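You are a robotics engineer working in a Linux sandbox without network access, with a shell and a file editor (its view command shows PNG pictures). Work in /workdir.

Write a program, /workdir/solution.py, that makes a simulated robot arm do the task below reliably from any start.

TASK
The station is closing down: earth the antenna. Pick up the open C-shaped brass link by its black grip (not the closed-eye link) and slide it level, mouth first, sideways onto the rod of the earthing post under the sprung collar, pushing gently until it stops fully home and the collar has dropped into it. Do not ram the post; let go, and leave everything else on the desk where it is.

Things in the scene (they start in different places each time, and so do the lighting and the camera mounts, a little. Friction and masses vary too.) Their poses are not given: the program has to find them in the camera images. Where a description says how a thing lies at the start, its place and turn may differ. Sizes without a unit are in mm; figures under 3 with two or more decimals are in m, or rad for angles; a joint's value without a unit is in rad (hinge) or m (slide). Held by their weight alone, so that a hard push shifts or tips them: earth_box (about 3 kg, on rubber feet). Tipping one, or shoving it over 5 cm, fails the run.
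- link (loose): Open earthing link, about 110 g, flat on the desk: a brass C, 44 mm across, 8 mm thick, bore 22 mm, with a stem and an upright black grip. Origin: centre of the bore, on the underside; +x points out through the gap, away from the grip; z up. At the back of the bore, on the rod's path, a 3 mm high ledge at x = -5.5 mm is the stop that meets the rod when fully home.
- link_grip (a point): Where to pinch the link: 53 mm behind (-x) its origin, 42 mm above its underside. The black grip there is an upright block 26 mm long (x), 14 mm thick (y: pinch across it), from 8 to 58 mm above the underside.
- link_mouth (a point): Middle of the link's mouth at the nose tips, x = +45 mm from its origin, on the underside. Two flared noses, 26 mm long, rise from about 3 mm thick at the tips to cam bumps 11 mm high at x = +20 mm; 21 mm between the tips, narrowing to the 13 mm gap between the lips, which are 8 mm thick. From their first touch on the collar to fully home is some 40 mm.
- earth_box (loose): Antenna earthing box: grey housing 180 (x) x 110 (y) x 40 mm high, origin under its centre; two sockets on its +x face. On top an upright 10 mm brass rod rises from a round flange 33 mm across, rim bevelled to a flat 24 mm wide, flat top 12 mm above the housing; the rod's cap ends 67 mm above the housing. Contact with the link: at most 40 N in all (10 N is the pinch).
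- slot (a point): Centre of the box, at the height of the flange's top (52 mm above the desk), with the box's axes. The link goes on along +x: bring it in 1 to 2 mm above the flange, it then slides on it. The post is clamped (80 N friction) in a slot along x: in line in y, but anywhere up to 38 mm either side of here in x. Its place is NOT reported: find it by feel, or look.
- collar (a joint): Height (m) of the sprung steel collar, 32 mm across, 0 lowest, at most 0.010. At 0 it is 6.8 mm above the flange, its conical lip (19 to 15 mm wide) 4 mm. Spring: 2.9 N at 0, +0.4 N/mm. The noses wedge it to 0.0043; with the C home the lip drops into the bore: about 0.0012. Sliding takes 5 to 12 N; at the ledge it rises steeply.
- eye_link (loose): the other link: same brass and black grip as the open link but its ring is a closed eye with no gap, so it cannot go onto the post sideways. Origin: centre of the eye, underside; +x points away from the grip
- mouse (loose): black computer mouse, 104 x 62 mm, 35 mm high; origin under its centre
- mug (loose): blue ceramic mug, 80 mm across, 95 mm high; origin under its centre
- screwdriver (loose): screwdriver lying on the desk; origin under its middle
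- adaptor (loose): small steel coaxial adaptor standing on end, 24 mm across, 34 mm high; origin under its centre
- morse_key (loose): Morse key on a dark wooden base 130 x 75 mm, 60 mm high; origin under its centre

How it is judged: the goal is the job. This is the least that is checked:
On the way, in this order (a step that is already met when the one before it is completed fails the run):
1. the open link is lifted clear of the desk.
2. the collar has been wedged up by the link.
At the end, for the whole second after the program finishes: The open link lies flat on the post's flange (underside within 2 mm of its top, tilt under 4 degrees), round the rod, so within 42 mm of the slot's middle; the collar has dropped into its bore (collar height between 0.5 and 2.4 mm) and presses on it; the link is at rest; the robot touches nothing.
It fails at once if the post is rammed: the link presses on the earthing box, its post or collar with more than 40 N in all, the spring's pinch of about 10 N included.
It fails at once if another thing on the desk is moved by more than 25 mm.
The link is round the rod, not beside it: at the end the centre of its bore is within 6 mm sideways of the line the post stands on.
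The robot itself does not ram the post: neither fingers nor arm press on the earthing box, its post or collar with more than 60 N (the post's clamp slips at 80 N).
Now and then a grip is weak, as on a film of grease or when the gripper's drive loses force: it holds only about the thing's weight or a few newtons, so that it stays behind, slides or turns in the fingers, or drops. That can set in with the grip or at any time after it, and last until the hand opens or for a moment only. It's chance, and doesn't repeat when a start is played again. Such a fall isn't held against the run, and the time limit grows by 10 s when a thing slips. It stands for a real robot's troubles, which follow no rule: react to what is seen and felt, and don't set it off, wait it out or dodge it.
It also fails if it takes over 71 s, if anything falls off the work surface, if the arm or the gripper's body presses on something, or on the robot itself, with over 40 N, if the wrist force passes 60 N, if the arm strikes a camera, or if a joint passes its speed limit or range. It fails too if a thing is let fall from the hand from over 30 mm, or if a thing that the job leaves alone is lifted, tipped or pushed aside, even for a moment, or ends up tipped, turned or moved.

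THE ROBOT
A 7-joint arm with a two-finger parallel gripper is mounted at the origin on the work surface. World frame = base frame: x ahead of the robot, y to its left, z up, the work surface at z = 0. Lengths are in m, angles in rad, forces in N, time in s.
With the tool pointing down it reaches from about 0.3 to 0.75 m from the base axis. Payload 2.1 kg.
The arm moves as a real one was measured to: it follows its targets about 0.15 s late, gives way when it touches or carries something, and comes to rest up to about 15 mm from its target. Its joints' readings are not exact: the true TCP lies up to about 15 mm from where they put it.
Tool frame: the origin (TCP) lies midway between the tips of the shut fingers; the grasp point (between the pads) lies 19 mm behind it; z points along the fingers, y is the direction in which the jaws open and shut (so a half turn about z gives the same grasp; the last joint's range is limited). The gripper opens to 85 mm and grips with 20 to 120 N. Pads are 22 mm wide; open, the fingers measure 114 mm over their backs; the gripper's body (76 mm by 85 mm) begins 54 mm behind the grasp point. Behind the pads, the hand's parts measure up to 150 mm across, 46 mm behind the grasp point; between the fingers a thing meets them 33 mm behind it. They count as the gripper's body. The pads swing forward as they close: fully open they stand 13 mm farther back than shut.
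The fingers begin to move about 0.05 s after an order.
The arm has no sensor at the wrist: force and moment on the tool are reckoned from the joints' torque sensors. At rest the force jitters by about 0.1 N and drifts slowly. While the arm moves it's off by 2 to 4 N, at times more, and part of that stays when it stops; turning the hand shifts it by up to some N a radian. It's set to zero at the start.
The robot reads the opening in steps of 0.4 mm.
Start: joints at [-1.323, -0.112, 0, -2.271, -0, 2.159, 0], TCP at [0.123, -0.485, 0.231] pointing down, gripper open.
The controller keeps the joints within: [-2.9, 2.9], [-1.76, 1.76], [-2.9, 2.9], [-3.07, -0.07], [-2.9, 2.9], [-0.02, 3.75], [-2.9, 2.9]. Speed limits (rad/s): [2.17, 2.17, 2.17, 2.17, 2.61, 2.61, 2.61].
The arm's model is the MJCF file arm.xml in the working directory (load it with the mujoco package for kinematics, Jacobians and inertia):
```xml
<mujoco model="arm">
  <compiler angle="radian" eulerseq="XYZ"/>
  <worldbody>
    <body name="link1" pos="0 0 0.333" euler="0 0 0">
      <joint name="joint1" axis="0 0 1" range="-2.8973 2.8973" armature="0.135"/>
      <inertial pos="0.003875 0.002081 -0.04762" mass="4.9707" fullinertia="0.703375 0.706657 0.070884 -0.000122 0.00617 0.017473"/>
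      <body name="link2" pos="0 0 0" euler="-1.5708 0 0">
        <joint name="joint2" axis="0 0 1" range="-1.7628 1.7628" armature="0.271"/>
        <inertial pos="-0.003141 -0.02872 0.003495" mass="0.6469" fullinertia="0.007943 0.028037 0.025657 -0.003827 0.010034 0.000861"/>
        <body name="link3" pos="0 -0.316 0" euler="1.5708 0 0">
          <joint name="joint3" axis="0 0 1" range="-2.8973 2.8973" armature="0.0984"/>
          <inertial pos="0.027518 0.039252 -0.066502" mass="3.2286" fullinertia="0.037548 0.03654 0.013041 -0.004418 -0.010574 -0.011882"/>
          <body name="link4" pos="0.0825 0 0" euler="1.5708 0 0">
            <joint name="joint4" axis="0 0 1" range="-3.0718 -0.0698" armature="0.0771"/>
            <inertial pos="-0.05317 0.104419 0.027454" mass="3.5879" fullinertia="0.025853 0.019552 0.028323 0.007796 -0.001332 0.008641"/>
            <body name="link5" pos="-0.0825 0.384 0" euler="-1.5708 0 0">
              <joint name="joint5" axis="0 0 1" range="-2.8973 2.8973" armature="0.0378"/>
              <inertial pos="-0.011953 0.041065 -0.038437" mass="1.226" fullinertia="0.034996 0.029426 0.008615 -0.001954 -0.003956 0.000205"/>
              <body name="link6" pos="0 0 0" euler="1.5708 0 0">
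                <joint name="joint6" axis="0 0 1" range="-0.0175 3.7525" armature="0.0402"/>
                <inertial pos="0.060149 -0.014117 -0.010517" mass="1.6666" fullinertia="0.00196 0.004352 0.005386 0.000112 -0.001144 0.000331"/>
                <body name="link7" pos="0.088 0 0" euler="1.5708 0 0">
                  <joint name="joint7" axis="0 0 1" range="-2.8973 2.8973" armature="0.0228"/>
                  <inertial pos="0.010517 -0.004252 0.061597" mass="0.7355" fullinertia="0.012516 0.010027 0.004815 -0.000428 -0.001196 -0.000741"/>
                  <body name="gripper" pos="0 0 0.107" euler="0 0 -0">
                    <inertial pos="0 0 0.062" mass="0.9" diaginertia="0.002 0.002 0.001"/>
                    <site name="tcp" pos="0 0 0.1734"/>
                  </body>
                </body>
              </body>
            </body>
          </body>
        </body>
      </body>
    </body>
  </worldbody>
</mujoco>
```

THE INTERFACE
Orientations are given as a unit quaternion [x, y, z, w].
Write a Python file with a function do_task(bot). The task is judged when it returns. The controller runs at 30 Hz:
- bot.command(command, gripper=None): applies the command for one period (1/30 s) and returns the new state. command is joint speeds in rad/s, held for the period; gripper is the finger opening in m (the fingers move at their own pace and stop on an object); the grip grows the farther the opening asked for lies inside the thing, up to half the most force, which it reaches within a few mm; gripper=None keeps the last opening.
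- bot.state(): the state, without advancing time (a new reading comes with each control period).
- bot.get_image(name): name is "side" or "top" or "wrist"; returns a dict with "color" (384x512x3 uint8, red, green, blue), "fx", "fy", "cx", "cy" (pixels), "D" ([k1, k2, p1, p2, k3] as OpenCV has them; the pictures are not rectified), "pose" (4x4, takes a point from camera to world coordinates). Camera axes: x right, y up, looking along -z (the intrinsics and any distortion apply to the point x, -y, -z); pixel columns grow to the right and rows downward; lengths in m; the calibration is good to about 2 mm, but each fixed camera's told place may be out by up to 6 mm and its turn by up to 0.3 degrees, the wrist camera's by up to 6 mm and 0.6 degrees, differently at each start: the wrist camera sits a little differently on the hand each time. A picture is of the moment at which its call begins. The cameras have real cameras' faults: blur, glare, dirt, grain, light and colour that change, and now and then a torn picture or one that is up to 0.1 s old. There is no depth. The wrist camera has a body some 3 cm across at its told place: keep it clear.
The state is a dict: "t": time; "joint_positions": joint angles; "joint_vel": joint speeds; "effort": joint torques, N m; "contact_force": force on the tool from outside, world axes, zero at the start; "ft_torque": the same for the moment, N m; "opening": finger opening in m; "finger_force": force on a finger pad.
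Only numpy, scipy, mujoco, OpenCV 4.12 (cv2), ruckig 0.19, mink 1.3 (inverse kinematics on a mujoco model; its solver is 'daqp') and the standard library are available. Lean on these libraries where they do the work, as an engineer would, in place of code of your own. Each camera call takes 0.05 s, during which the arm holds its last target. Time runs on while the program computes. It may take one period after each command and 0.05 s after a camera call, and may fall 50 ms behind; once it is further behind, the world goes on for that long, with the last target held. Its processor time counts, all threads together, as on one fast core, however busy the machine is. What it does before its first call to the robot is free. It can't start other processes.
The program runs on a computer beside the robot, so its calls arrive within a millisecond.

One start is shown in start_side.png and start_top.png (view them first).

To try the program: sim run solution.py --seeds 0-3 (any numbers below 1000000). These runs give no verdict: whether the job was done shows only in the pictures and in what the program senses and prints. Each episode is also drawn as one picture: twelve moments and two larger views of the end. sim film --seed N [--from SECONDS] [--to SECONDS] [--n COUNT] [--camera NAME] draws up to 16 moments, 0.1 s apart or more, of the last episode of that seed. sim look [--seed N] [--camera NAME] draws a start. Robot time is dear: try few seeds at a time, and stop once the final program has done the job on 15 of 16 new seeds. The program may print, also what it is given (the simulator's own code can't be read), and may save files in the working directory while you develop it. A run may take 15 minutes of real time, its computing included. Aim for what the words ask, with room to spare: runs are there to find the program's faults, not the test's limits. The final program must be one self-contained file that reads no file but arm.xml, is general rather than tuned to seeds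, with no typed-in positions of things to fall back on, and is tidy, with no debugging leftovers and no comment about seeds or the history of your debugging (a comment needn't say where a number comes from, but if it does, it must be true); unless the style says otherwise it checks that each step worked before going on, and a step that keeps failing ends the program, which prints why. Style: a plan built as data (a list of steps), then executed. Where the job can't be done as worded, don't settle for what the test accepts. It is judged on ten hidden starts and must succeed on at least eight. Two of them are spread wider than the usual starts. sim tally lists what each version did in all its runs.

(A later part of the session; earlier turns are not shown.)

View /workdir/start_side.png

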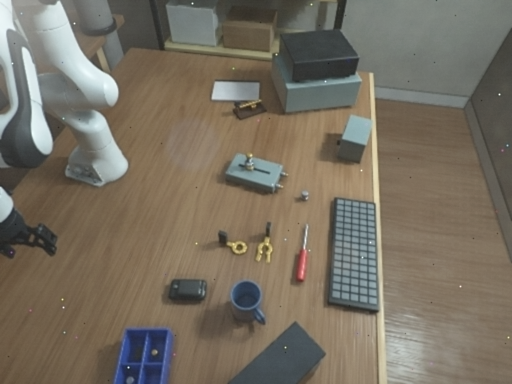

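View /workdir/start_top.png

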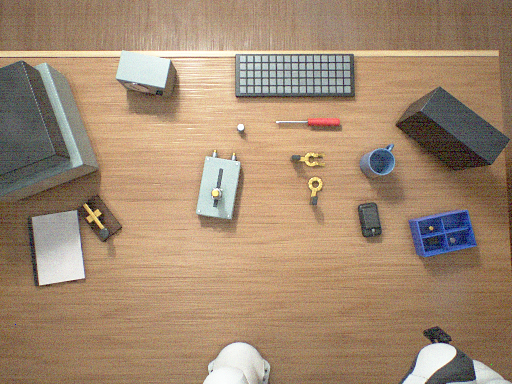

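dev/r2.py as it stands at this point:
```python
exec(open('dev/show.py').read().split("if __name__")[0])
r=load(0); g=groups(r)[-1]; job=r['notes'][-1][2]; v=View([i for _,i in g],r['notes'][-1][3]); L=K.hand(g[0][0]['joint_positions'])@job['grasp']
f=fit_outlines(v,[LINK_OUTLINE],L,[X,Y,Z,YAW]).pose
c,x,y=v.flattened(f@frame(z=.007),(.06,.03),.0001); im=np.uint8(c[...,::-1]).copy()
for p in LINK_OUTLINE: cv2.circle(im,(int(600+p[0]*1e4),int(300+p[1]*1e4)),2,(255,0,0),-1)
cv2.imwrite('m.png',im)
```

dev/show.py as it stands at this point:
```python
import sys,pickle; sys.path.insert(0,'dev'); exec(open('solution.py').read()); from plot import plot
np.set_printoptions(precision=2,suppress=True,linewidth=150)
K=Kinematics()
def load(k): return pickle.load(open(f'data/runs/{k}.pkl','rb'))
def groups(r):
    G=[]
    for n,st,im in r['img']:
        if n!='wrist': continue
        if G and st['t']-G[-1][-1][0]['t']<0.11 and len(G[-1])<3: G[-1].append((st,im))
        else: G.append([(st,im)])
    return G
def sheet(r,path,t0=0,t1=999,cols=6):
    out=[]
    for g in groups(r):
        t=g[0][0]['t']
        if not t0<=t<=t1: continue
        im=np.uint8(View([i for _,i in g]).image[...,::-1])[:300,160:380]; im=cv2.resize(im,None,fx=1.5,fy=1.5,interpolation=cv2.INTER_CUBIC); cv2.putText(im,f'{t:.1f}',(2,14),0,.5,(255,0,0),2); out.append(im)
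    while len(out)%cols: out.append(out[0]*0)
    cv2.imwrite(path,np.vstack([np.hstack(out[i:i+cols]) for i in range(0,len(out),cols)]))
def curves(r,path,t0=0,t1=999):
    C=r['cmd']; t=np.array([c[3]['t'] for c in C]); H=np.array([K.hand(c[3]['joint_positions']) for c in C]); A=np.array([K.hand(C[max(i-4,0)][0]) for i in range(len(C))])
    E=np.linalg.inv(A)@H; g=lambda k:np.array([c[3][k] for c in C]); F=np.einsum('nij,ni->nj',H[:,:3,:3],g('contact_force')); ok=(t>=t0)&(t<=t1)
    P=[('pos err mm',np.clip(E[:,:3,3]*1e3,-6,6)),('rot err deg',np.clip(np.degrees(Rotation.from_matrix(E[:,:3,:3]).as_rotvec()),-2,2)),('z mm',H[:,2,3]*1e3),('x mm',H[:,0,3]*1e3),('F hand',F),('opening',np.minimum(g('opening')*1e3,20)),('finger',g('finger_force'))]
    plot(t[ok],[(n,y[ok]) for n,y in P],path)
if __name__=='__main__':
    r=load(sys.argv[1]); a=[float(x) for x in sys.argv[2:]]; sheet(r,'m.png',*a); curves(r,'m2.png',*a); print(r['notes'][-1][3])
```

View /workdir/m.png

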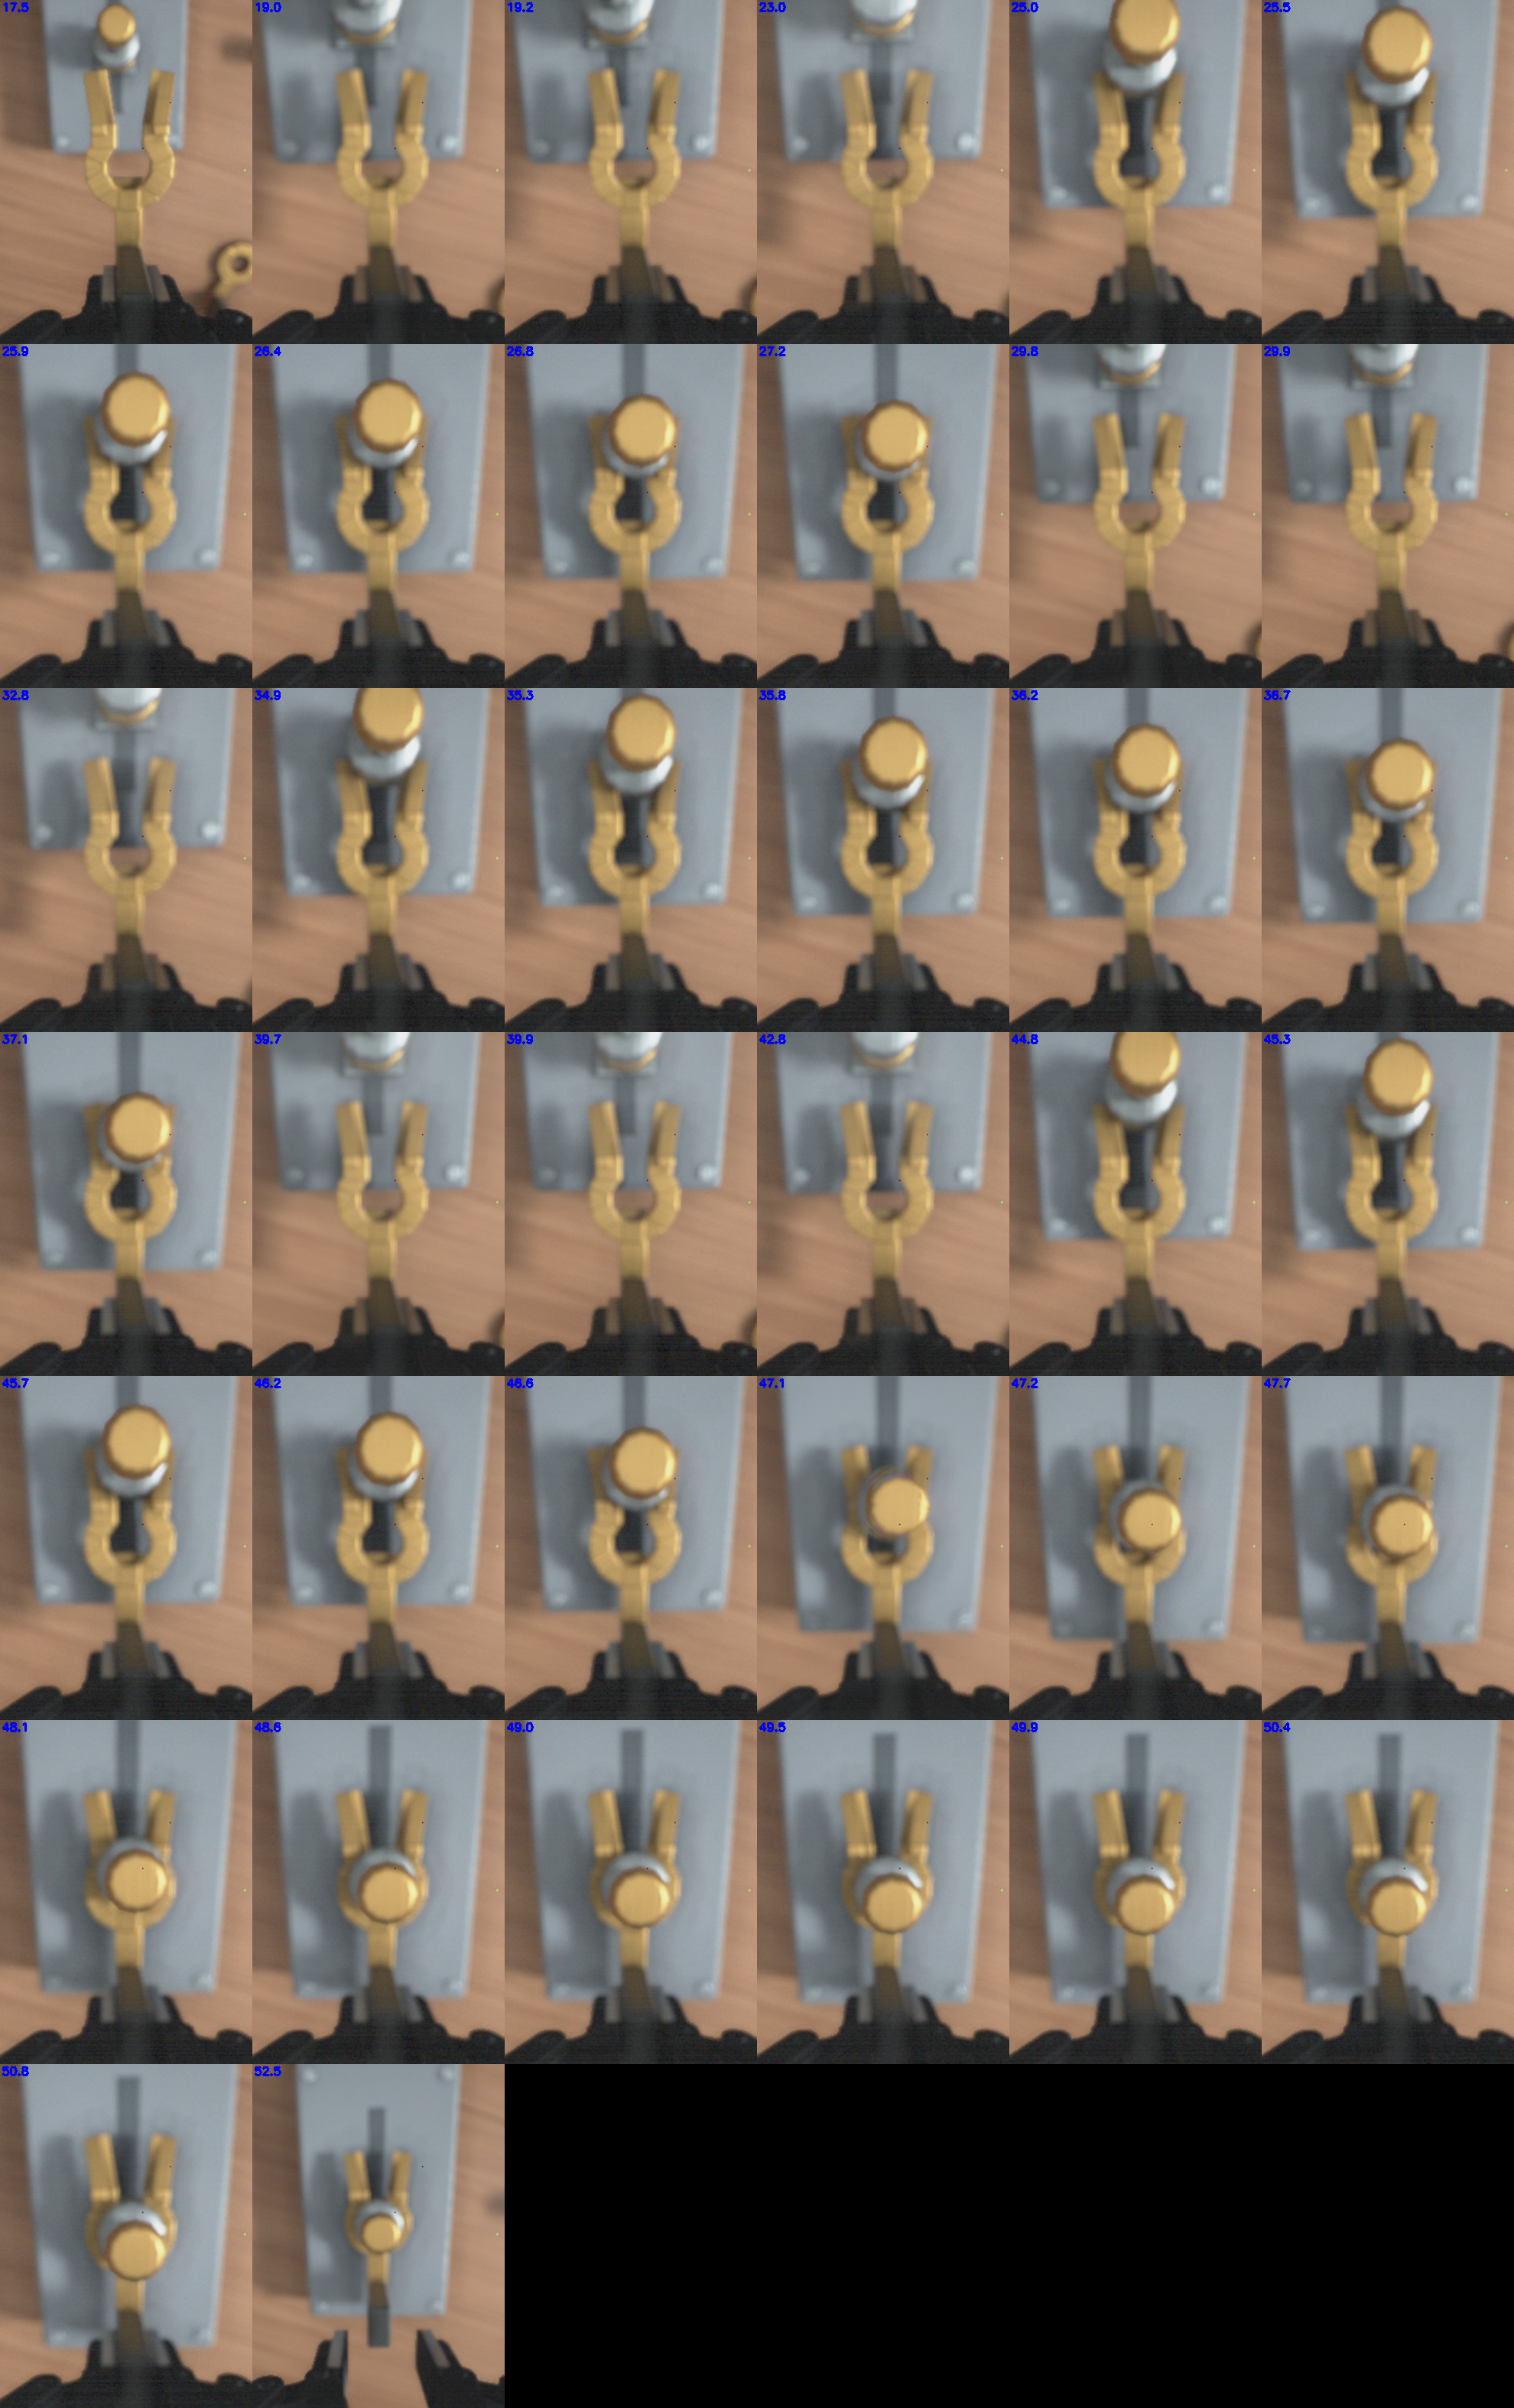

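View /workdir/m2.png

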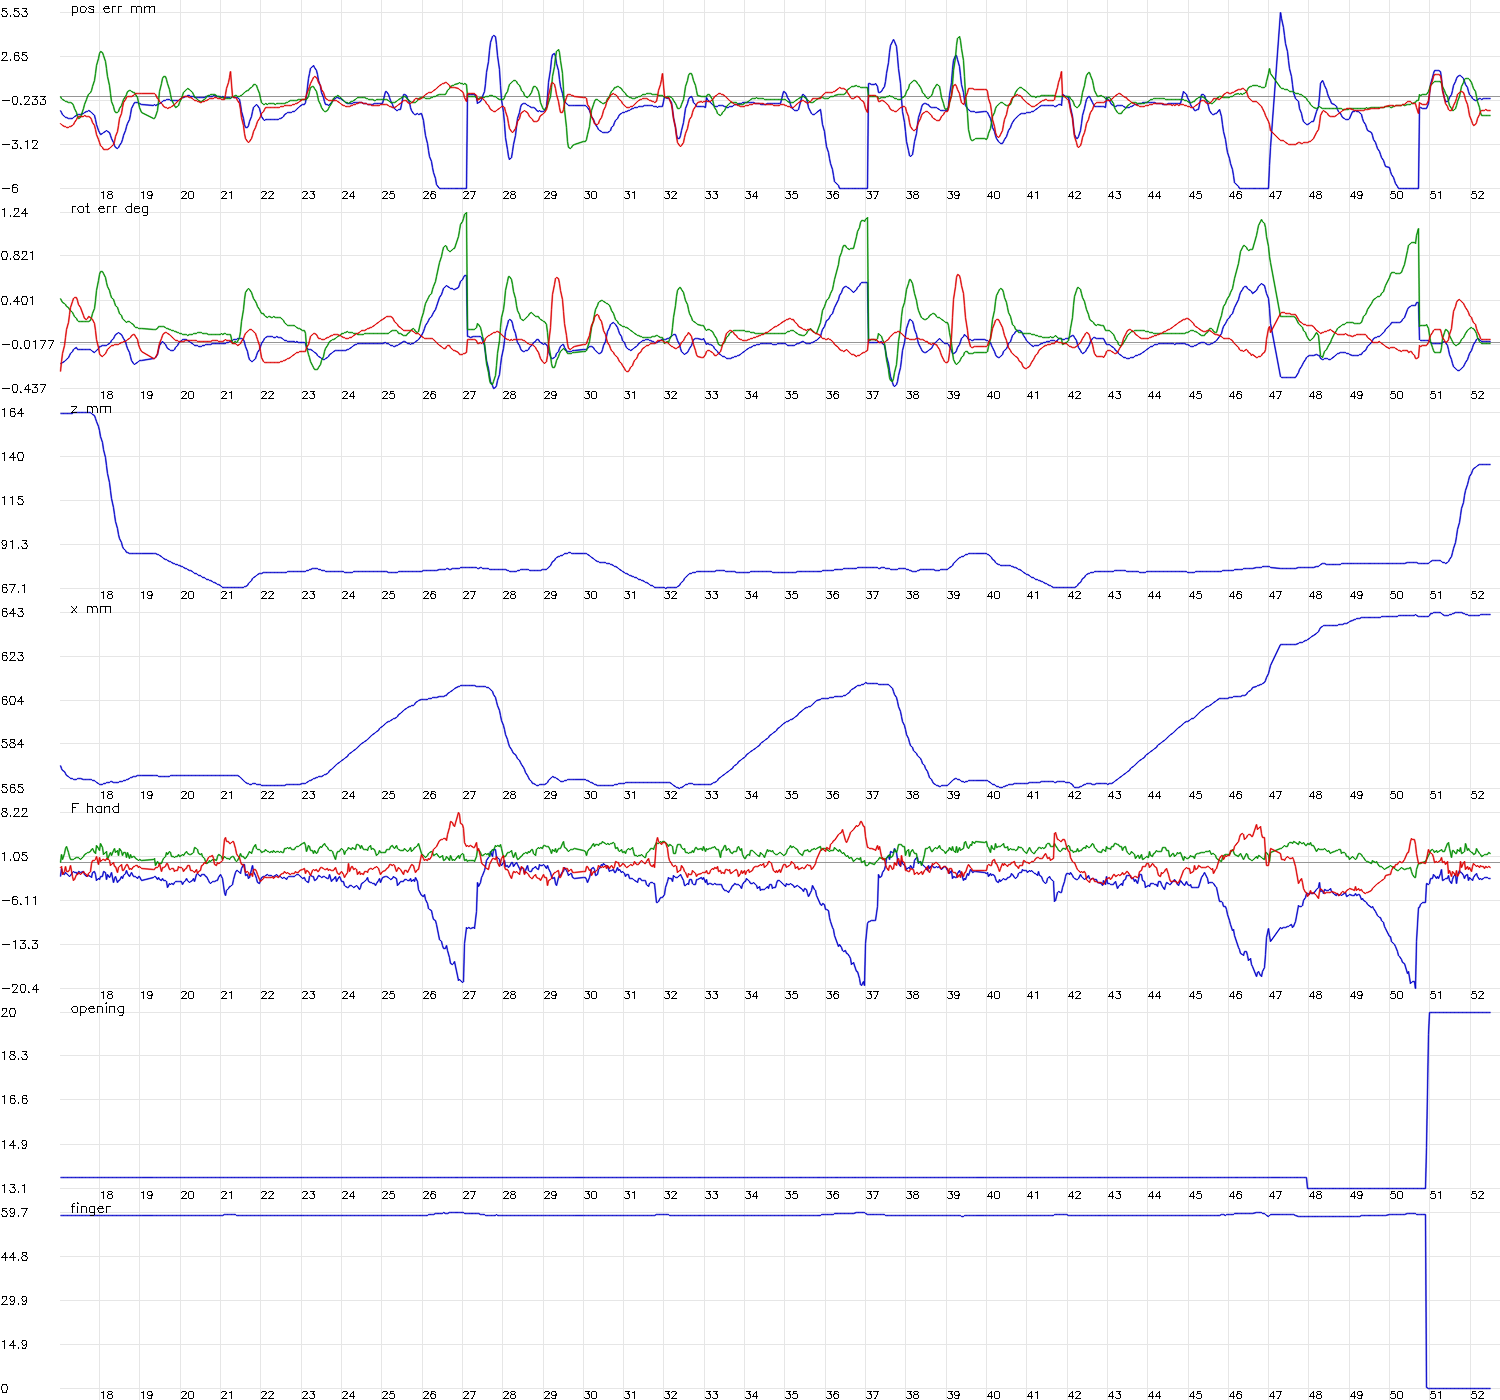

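```bash
cd /workdir; cat > dev/det.py <<'E'
exec(open('dev/show.py').read().split("if __name__")[0])
r=load(sys.argv[1]); t0,t1,st=float(sys.argv[2]),float(sys.argv[3]),int(sys.argv[4])
job=[n for n in r['notes'] if n[0]<=t1][-1][2]
for c in r['cmd'][::st]:
    s=c[3]
    if t0<=s['t']<=t1:
        L=between(job['box'],K.hand(s['joint_positions'])@job['grasp']); R=job['box'][:3,:3]
        print(f"{s['t']:.2f} gap {(job['post_x']-L[0,3])*1e3:5.1f} y {L[1,3]*1e3:4.1f} zbore {L[2,3]*1e3:5.1f} ztip {apply(L,[.045,0,0])[2]*1e3:5.1f}",(s['contact_force']@R).round(1),(s['ft_torque']@R).round(2))
E
python dev/det.py 1 20.6 21.7 1; echo; python dev/det.py 1 31.3 32.1 1; echo; python dev/det.py 1 44 51.2 3
```

```text
20.62 gap  74.1 y -4.1 zbore  43.9 ztip  42.0 [-2.2  0.3 -0.1] [ 0.   -0.04  0.02]
20.66 gap  74.0 y -4.0 zbore  43.5 ztip  41.7 [-2.3 -0.2  0.3] [-0.   -0.02  0.07]
20.69 gap  74.0 y -4.0 zbore  43.2 ztip  41.4 [-2.9  0.   1. ] [0.02 0.04 0.07]
20.73 gap  74.0 y -3.9 zbore  42.9 ztip  41.0 [-3.1  0.4  1.1] [0.03 0.06 0.04]
20.76 gap  74.0 y -3.9 zbore  42.5 ztip  40.7 [-3.4  0.3  1.1] [0.02 0.05 0.08]
20.79 gap  74.0 y -3.9 zbore  42.2 ztip  40.3 [-3.1  0.6  1.2] [0.03 0.06 0.05]
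20.82 gap  74.0 y -3.9 zbore  41.8 ztip  40.0 [-3.   0.5  0.8] [0.02 0.03 0.06]
20.86 gap  74.0 y -3.9 zbore  41.5 ztip  39.6 [-3.   0.6 -0.2] [ 0.   -0.04  0.02]
20.89 gap  74.0 y -3.9 zbore  41.1 ztip  39.3 [-3.   0.4 -0.4] [-0.01 -0.06  0.04]
20.93 gap  74.0 y -4.0 zbore  40.7 ztip  38.9 [-3.   1.1  0.1] [ 0.01 -0.04 -0.02]
20.96 gap  74.0 y -4.0 zbore  40.3 ztip  38.5 [-2.5  1.3 -0. ] [ 0.01 -0.04 -0.03]
20.99 gap  74.0 y -4.1 zbore  40.0 ztip  38.1 [-2.   1.1  0.1] [ 0.01 -0.04 -0.04]
21.02 gap  74.1 y -4.1 zbore  39.5 ztip  37.7 [-2.2  1.   0.3] [ 0.02 -0.02 -0.03]
21.06 gap  74.1 y -4.1 zbore  39.2 ztip  37.3 [-2.6  0.6  0.4] [-0.   -0.02  0.03]
21.09 gap  74.1 y -4.1 zbore  38.8 ztip  37.0 [-4.7  1.   4. ] [0.12 0.4  0.04]
21.12 gap  74.1 y -4.1 zbore  38.8 ztip  36.9 [-5.1  1.   4.3] [0.1  0.48 0.04]
21.16 gap  74.1 y -4.1 zbore  38.8 ztip  37.0 [-4.4  0.7  3.6] [0.03 0.31 0.02]
21.19 gap  74.1 y -4.1 zbore  38.8 ztip  37.0 [-4.   0.8  3.6] [0.05 0.36 0.03]
21.23 gap  74.1 y -4.1 zbore  38.8 ztip  37.0 [-3.8  0.6  3.2] [0.06 0.24 0.04]
21.26 gap  74.1 y -4.1 zbore  38.8 ztip  37.0 [-3.7  0.9  3.3] [ 0.04  0.25 -0.01]
21.29 gap  74.1 y -4.1 zbore  38.8 ztip  36.9 [-3.4  1.1  3.5] [ 0.06  0.2  -0.  ]
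21.32 gap  74.2 y -4.1 zbore  38.7 ztip  36.9 [-2.6  1.   3.5] [ 0.1  -0.09  0.02]
21.36 gap  74.2 y -4.0 zbore  38.7 ztip  36.9 [-1.6  0.4  2.3] [-0.12 -0.41  0.  ]
21.39 gap  74.2 y -4.0 zbore  38.8 ztip  37.0 [-1.3  0.2  1.5] [-0.16 -0.38 -0.02]
21.43 gap  74.2 y -4.0 zbore  38.9 ztip  37.1 [-1.2  0.3  1.2] [-0.12 -0.32 -0.01]
21.46 gap  74.5 y -3.8 zbore  38.9 ztip  37.1 [-1.6  1.   0.9] [-0.08 -0.25 -0.05]
21.49 gap  74.8 y -3.6 zbore  39.0 ztip  37.2 [-1.7  1.5  0.2] [-0.03 -0.16 -0.1 ]
21.52 gap  75.4 y -3.3 zbore  39.1 ztip  37.3 [-0.9  1.  -0.2] [-0.02 -0.1  -0.06]
21.56 gap  76.1 y -2.9 zbore  39.2 ztip  37.5 [-0.4  0.9 -0.4] [ 0.01 -0.08 -0.08]
21.59 gap  76.6 y -2.5 zbore  39.5 ztip  37.9 [-0.3  0.6 -0.9] [-0.02 -0.1  -0.05]
21.62 gap  77.0 y -2.1 zbore  40.0 ztip  38.5 [-2.1  0.7 -1.5] [-0.02 -0.09 -0.02]
21.66 gap  77.1 y -1.7 zbore  40.8 ztip  39.4 [-2.   1.1 -1.4] [-0.02 -0.1  -0.04]
21.69 gap  77.0 y -1.3 zbore  41.7 ztip  40.5 [-2.6  1.5 -1.6] [-0.02 -0.11 -0.03]

31.31 gap  76.3 y -0.4 zbore  45.0 ztip  43.1 [-3.1  1.2 -0.2] [ 0.01 -0.05 -0.03]
31.34 gap  76.3 y -0.3 zbore  44.7 ztip  42.8 [-3.2  1.1 -0.2] [-0.   -0.06 -0.01]
31.38 gap  76.3 y -0.3 zbore  44.4 ztip  42.5 [-2.7  1.1 -0.2] [-0.01 -0.05 -0.02]
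31.41 gap  76.2 y -0.2 zbore  44.1 ztip  42.2 [-2.6  1.1  0.2] [ 0.02 -0.02 -0.03]
31.44 gap  76.2 y -0.2 zbore  43.8 ztip  41.9 [-3.   1.3  0.4] [ 0.02 -0.01 -0.03]
31.48 gap  76.2 y -0.1 zbore  43.4 ztip  41.6 [-2.8  1.1  0.4] [ 0.02 -0.01 -0.02]
31.51 gap  76.2 y -0.1 zbore  43.1 ztip  41.2 [-3.   0.9  0. ] [ 0.01 -0.04  0.01]
31.54 gap  76.2 y -0.0 zbore  42.7 ztip  40.9 [-3.   0.9 -0.1] [ 0.   -0.04  0.01]
31.57 gap  76.2 y  0.0 zbore  42.3 ztip  40.5 [-3.6  1.5  0.2] [ 0.03  0.03 -0.04]
31.61 gap  76.2 y  0.0 zbore  41.9 ztip  40.1 [-3.8  1.9  0.8] [ 0.05  0.05 -0.08]
31.64 gap  76.2 y  0.0 zbore  41.5 ztip  39.7 [-3.3  2.1  0.1] [ 0.04 -0.   -0.07]
31.68 gap  76.2 y  0.0 zbore  41.1 ztip  39.3 [-3.2  2.3 -0.4] [ 0.03 -0.05 -0.1 ]
31.71 gap  76.2 y -0.0 zbore  40.7 ztip  38.9 [-3.2  2.3 -0.5] [ 0.02 -0.06 -0.09]
31.74 gap  76.2 y -0.0 zbore  40.3 ztip  38.4 [-3.4  2.1 -0.2] [ 0.03 -0.04 -0.09]
31.77 gap  76.2 y -0.1 zbore  39.9 ztip  38.0 [-3.5  2.6 -0.7] [ 0.02 -0.07 -0.11]
31.81 gap  76.3 y -0.1 zbore  39.6 ztip  37.7 [-6.4  3.4  3.6] [ 0.18  0.42 -0.11]
31.84 gap  76.3 y -0.0 zbore  39.5 ztip  37.7 [-6.3  3.2  4.3] [ 0.17  0.47 -0.11]
31.88 gap  76.2 y -0.0 zbore  39.6 ztip  37.8 [-6.2  3.2  3.6] [ 0.09  0.38 -0.12]
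31.91 gap  76.2 y -0.0 zbore  39.6 ztip  37.8 [-5.6  3.4  3.3] [ 0.12  0.35 -0.13]
31.94 gap  76.2 y -0.0 zbore  39.6 ztip  37.7 [-5.6  3.3  3.2] [ 0.14  0.34 -0.14]
31.98 gap  76.2 y -0.1 zbore  39.6 ztip  37.8 [-5.5  3.5  3.5] [ 0.09  0.35 -0.17]
32.01 gap  76.2 y -0.1 zbore  39.6 ztip  37.7 [-5.   3.4  3.5] [ 0.15  0.21 -0.14]
32.04 gap  76.3 y -0.1 zbore  39.5 ztip  37.7 [-4.   3.3  3.5] [ 0.17 -0.07 -0.12]
32.08 gap  76.4 y -0.0 zbore  39.5 ztip  37.7 [-3.   2.9  2.3] [-0.01 -0.42 -0.14]

44.04 gap  61.6 y -0.2 zbore  50.2 ztip  50.1 [-3.8  1.8 -0.8] [ 0.    0.02 -0.02]
44.14 gap  60.1 y -0.1 zbore  50.3 ztip  50.2 [-3.4  1.4 -0.4] [ 0.02  0.06 -0.05]
44.24 gap  58.5 y -0.1 zbore  50.3 ztip  50.2 [-3.8  1.9 -1.4] [-0.01 -0.03 -0.05]
44.34 gap  56.9 y -0.1 zbore  50.3 ztip  50.2 [-3.6  1.8 -1.6] [-0.02 -0.05 -0.05]
44.44 gap  55.3 y -0.1 zbore  50.2 ztip  50.2 [-3.7  2.5 -1.1] [ 0.02  0.01 -0.12]
44.54 gap  53.7 y -0.1 zbore  50.2 ztip  50.2 [-3.6  1.1 -2.6] [-0.06 -0.13  0.02]
44.64 gap  52.1 y -0.0 zbore  50.2 ztip  50.1 [-3.   1.4 -3. ] [-0.06 -0.18 -0.03]
44.74 gap  50.5 y -0.0 zbore  50.2 ztip  50.1 [-3.5  1.6 -3.4] [-0.06 -0.19 -0.03]
44.89 gap  48.1 y -0.0 zbore  50.2 ztip  50.1 [-3.6  0.3 -1.3] [-0.03 -0.01  0.05]
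44.99 gap  46.9 y -0.1 zbore  50.1 ztip  50.0 [-3.5  0.7 -0.9] [-0.03 -0.01  0.04]
45.09 gap  45.9 y -0.2 zbore  50.0 ztip  49.9 [-4.1  1.1 -1.6] [-0.02 -0.02  0.02]
45.19 gap  44.5 y -0.1 zbore  50.1 ztip  50.1 [-4.1  1.4 -1.2] [-0.01  0.01 -0.01]
45.34 gap  41.9 y  0.1 zbore  50.5 ztip  50.5 [-2.4  1.6 -0.8] [ 0.01 -0.03 -0.07]
45.44 gap  40.6 y -0.1 zbore  50.4 ztip  50.3 [-2.   1.8 -0.9] [-0.01 -0.04 -0.09]
45.54 gap  39.8 y -0.3 zbore  50.3 ztip  50.2 [-3.2  1.9 -0.7] [-0.01  0.06 -0.09]
45.64 gap  38.4 y -0.3 zbore  50.6 ztip  50.5 [-3.5  1.5 -1.8] [-0.04 -0.05 -0.04]
45.79 gap  36.5 y  0.1 zbore  50.5 ztip  50.3 [-6.4  0.4  0.7] [-0.07  0.53  0.06]
45.89 gap  36.5 y  0.0 zbore  50.6 ztip  50.4 [-7.1  1.2  0.6] [-0.    0.62  0.05]
45.99 gap  36.2 y  0.1 zbore  50.7 ztip  50.4 [-8.4  1.4  1.3] [-0.07  0.91  0.  ]
46.09 gap  35.8 y  0.2 zbore  50.7 ztip  50.3 [-11.1   2.3   2. ] [-0.12  1.39 -0.06]
46.24 gap  35.4 y  0.4 zbore  50.9 ztip  50.3 [-13.7   1.1   3.6] [-0.19  2.13  0.02]
46.34 gap  35.3 y  0.4 zbore  51.0 ztip  50.3 [-14.8   1.1   4.9] [-0.2   2.55  0.03]
46.44 gap  34.4 y  0.6 zbore  51.2 ztip  50.5 [-14.5   1.6   4.4] [-0.19  2.62 -0.04]
46.54 gap  32.6 y  0.8 zbore  51.3 ztip  50.6 [-15.5   0.7   4.8] [-0.24  2.97 -0.02]
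46.69 gap  30.6 y  0.9 zbore  51.5 ztip  50.7 [-18.5   1.1   6.5] [-0.19  3.7  -0.02]
46.79 gap  30.1 y  0.9 zbore  51.7 ztip  50.8 [-18.3   1.2   6.3] [-0.15  3.87 -0.04]
46.89 gap  29.0 y  0.8 zbore  51.9 ztip  51.1 [-16.9   0.6   4.5] [-0.26  3.64 -0.06]
46.99 gap  24.5 y  1.9 zbore  52.2 ztip  51.5 [-10.7   1.3  -0.3] [-0.12  1.88  0.  ]
47.29 gap  11.0 y  0.6 zbore  52.1 ztip  51.9 [-10.6   2.3   1.5] [ 0.11  1.83 -0.03]
47.39 gap  10.9 y  0.6 zbore  52.0 ztip  51.8 [-10.6   2.8   0.4] [0.24 1.7  0.01]
47.49 gap  10.9 y  0.5 zbore  52.0 ztip  51.8 [-10.5   3.1   0.9] [0.35 1.68 0.03]
47.59 gap  10.9 y  0.4 zbore  52.1 ztip  51.9 [-10.5   3.2   0.9] [0.47 1.72 0.07]
47.74 gap  10.4 y  0.3 zbore  52.4 ztip  52.2 [-7.1  3.  -3.4] [0.34 1.23 0.02]
47.84 gap   9.9 y  0.1 zbore  52.4 ztip  52.3 [-6.9  3.1 -3.3] [0.34 1.24 0.01]
47.94 gap   9.0 y -0.1 zbore  52.6 ztip  52.5 [-5.1  2.9 -4.9] [ 0.23  1.06 -0.05]
48.04 gap   7.7 y -0.4 zbore  52.6 ztip  52.6 [-4.8  3.3 -4.5] [ 0.23  1.11 -0.09]
48.19 gap   5.9 y -0.7 zbore  53.2 ztip  53.1 [-4.4  1.8 -5.4] [ 0.16  0.98 -0.01]
48.29 gap   3.1 y -0.7 zbore  54.5 ztip  54.6 [-4.7  2.1 -4.3] [-0.08  1.01 -0.06]
48.39 gap   2.5 y -0.8 zbore  54.7 ztip  54.8 [-4.5  2.3 -5.1] [ 0.02  0.81 -0.06]
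48.49 gap   2.5 y -0.8 zbore  54.4 ztip  54.4 [-4.5  1.9 -4.9] [-0.07  0.84 -0.07]
48.64 gap   2.4 y -0.8 zbore  54.3 ztip  54.2 [-5.3  1.8 -4.9] [-0.09  0.93 -0.08]
48.74 gap   2.2 y -0.8 zbore  54.4 ztip  54.3 [-5.4  2.1 -5.4] [-0.09  0.91 -0.09]
48.84 gap   1.8 y -0.8 zbore  54.5 ztip  54.4 [-5.3  1.6 -4.7] [-0.11  0.95 -0.06]
48.94 gap   1.3 y -0.8 zbore  54.6 ztip  54.5 [-5.5  1.  -4.6] [-0.14  0.99 -0.02]
49.09 gap   0.1 y -0.8 zbore  54.6 ztip  54.4 [-5.4  1.  -4.4] [-0.15  0.98 -0.01]
49.19 gap  -0.6 y -0.8 zbore  54.5 ztip  54.4 [-5.4  0.7 -4.6] [-0.14  0.96  0.01]
49.29 gap  -1.1 y -0.7 zbore  54.5 ztip  54.4 [-6.   1.3 -4.4] [-0.19  1.1  -0.05]
49.39 gap  -1.2 y -0.7 zbore  54.5 ztip  54.3 [-6.4  0.4 -5. ] [-0.23  1.14 -0.  ]
49.54 gap  -1.3 y -0.7 zbore  54.5 ztip  54.2 [-7.4 -0.  -4.5] [-0.3   1.43  0.02]
49.64 gap  -1.3 y -0.7 zbore  54.5 ztip  54.1 [-8.   0.2 -3.8] [-0.29  1.59 -0.  ]
49.74 gap  -1.4 y -0.7 zbore  54.5 ztip  54.1 [-9.  -0.5 -3.1] [-0.36  1.86  0.05]
49.84 gap  -1.5 y -0.6 zbore  54.5 ztip  54.1 [-9.8 -0.8 -2.7] [-0.4   2.11  0.06]
49.99 gap  -1.7 y -0.6 zbore  54.5 ztip  54.0 [-12.   -0.5  -1.8] [-0.44  2.61  0.04]
50.09 gap  -1.7 y -0.6 zbore  54.4 ztip  53.9 [-13.2  -0.6  -0.6] [-0.47  2.9   0.05]
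50.19 gap  -1.8 y -0.5 zbore  54.4 ztip  53.9 [-14.4  -1.   -0.2] [-0.55  3.19  0.06]
50.29 gap  -2.0 y -0.5 zbore  54.4 ztip  53.9 [-15.9  -0.5   0.3] [-0.56  3.58  0.02]
50.44 gap  -2.1 y -0.5 zbore  54.5 ztip  53.8 [-18.   -0.7   1.9] [-0.58  4.2   0.03]
50.54 gap  -2.2 y -0.5 zbore  54.4 ztip  53.7 [-19.4  -1.2   4.1] [-0.67  4.69  0.06]
50.64 gap  -2.3 y -0.4 zbore  54.5 ztip  53.7 [-20.4  -2.1   3.3] [-0.8   4.94  0.09]
50.74 gap  -1.4 y -0.3 zbore  53.9 ztip  53.0 [-7.3 -0.1 -0.1] [-0.25  1.28  0.01]
50.89 gap  -1.4 y -0.4 zbore  53.7 ztip  52.9 [-6.5  0.2 -0.1] [-0.2   1.21 -0.01]
50.99 gap  -2.4 y  0.1 zbore  54.5 ztip  53.7 [-3.3  1.5  1.7] [ 0.01  0.04 -0.02]
51.09 gap  -3.8 y  0.6 zbore  55.7 ztip  55.0 [-2.   2.   0.8] [-0.   -0.12 -0.11]
51.19 gap  -4.0 y  0.6 zbore  55.9 ztip  55.2 [-2.3  1.6  0. ] [-0.03 -0.12 -0.07]
```

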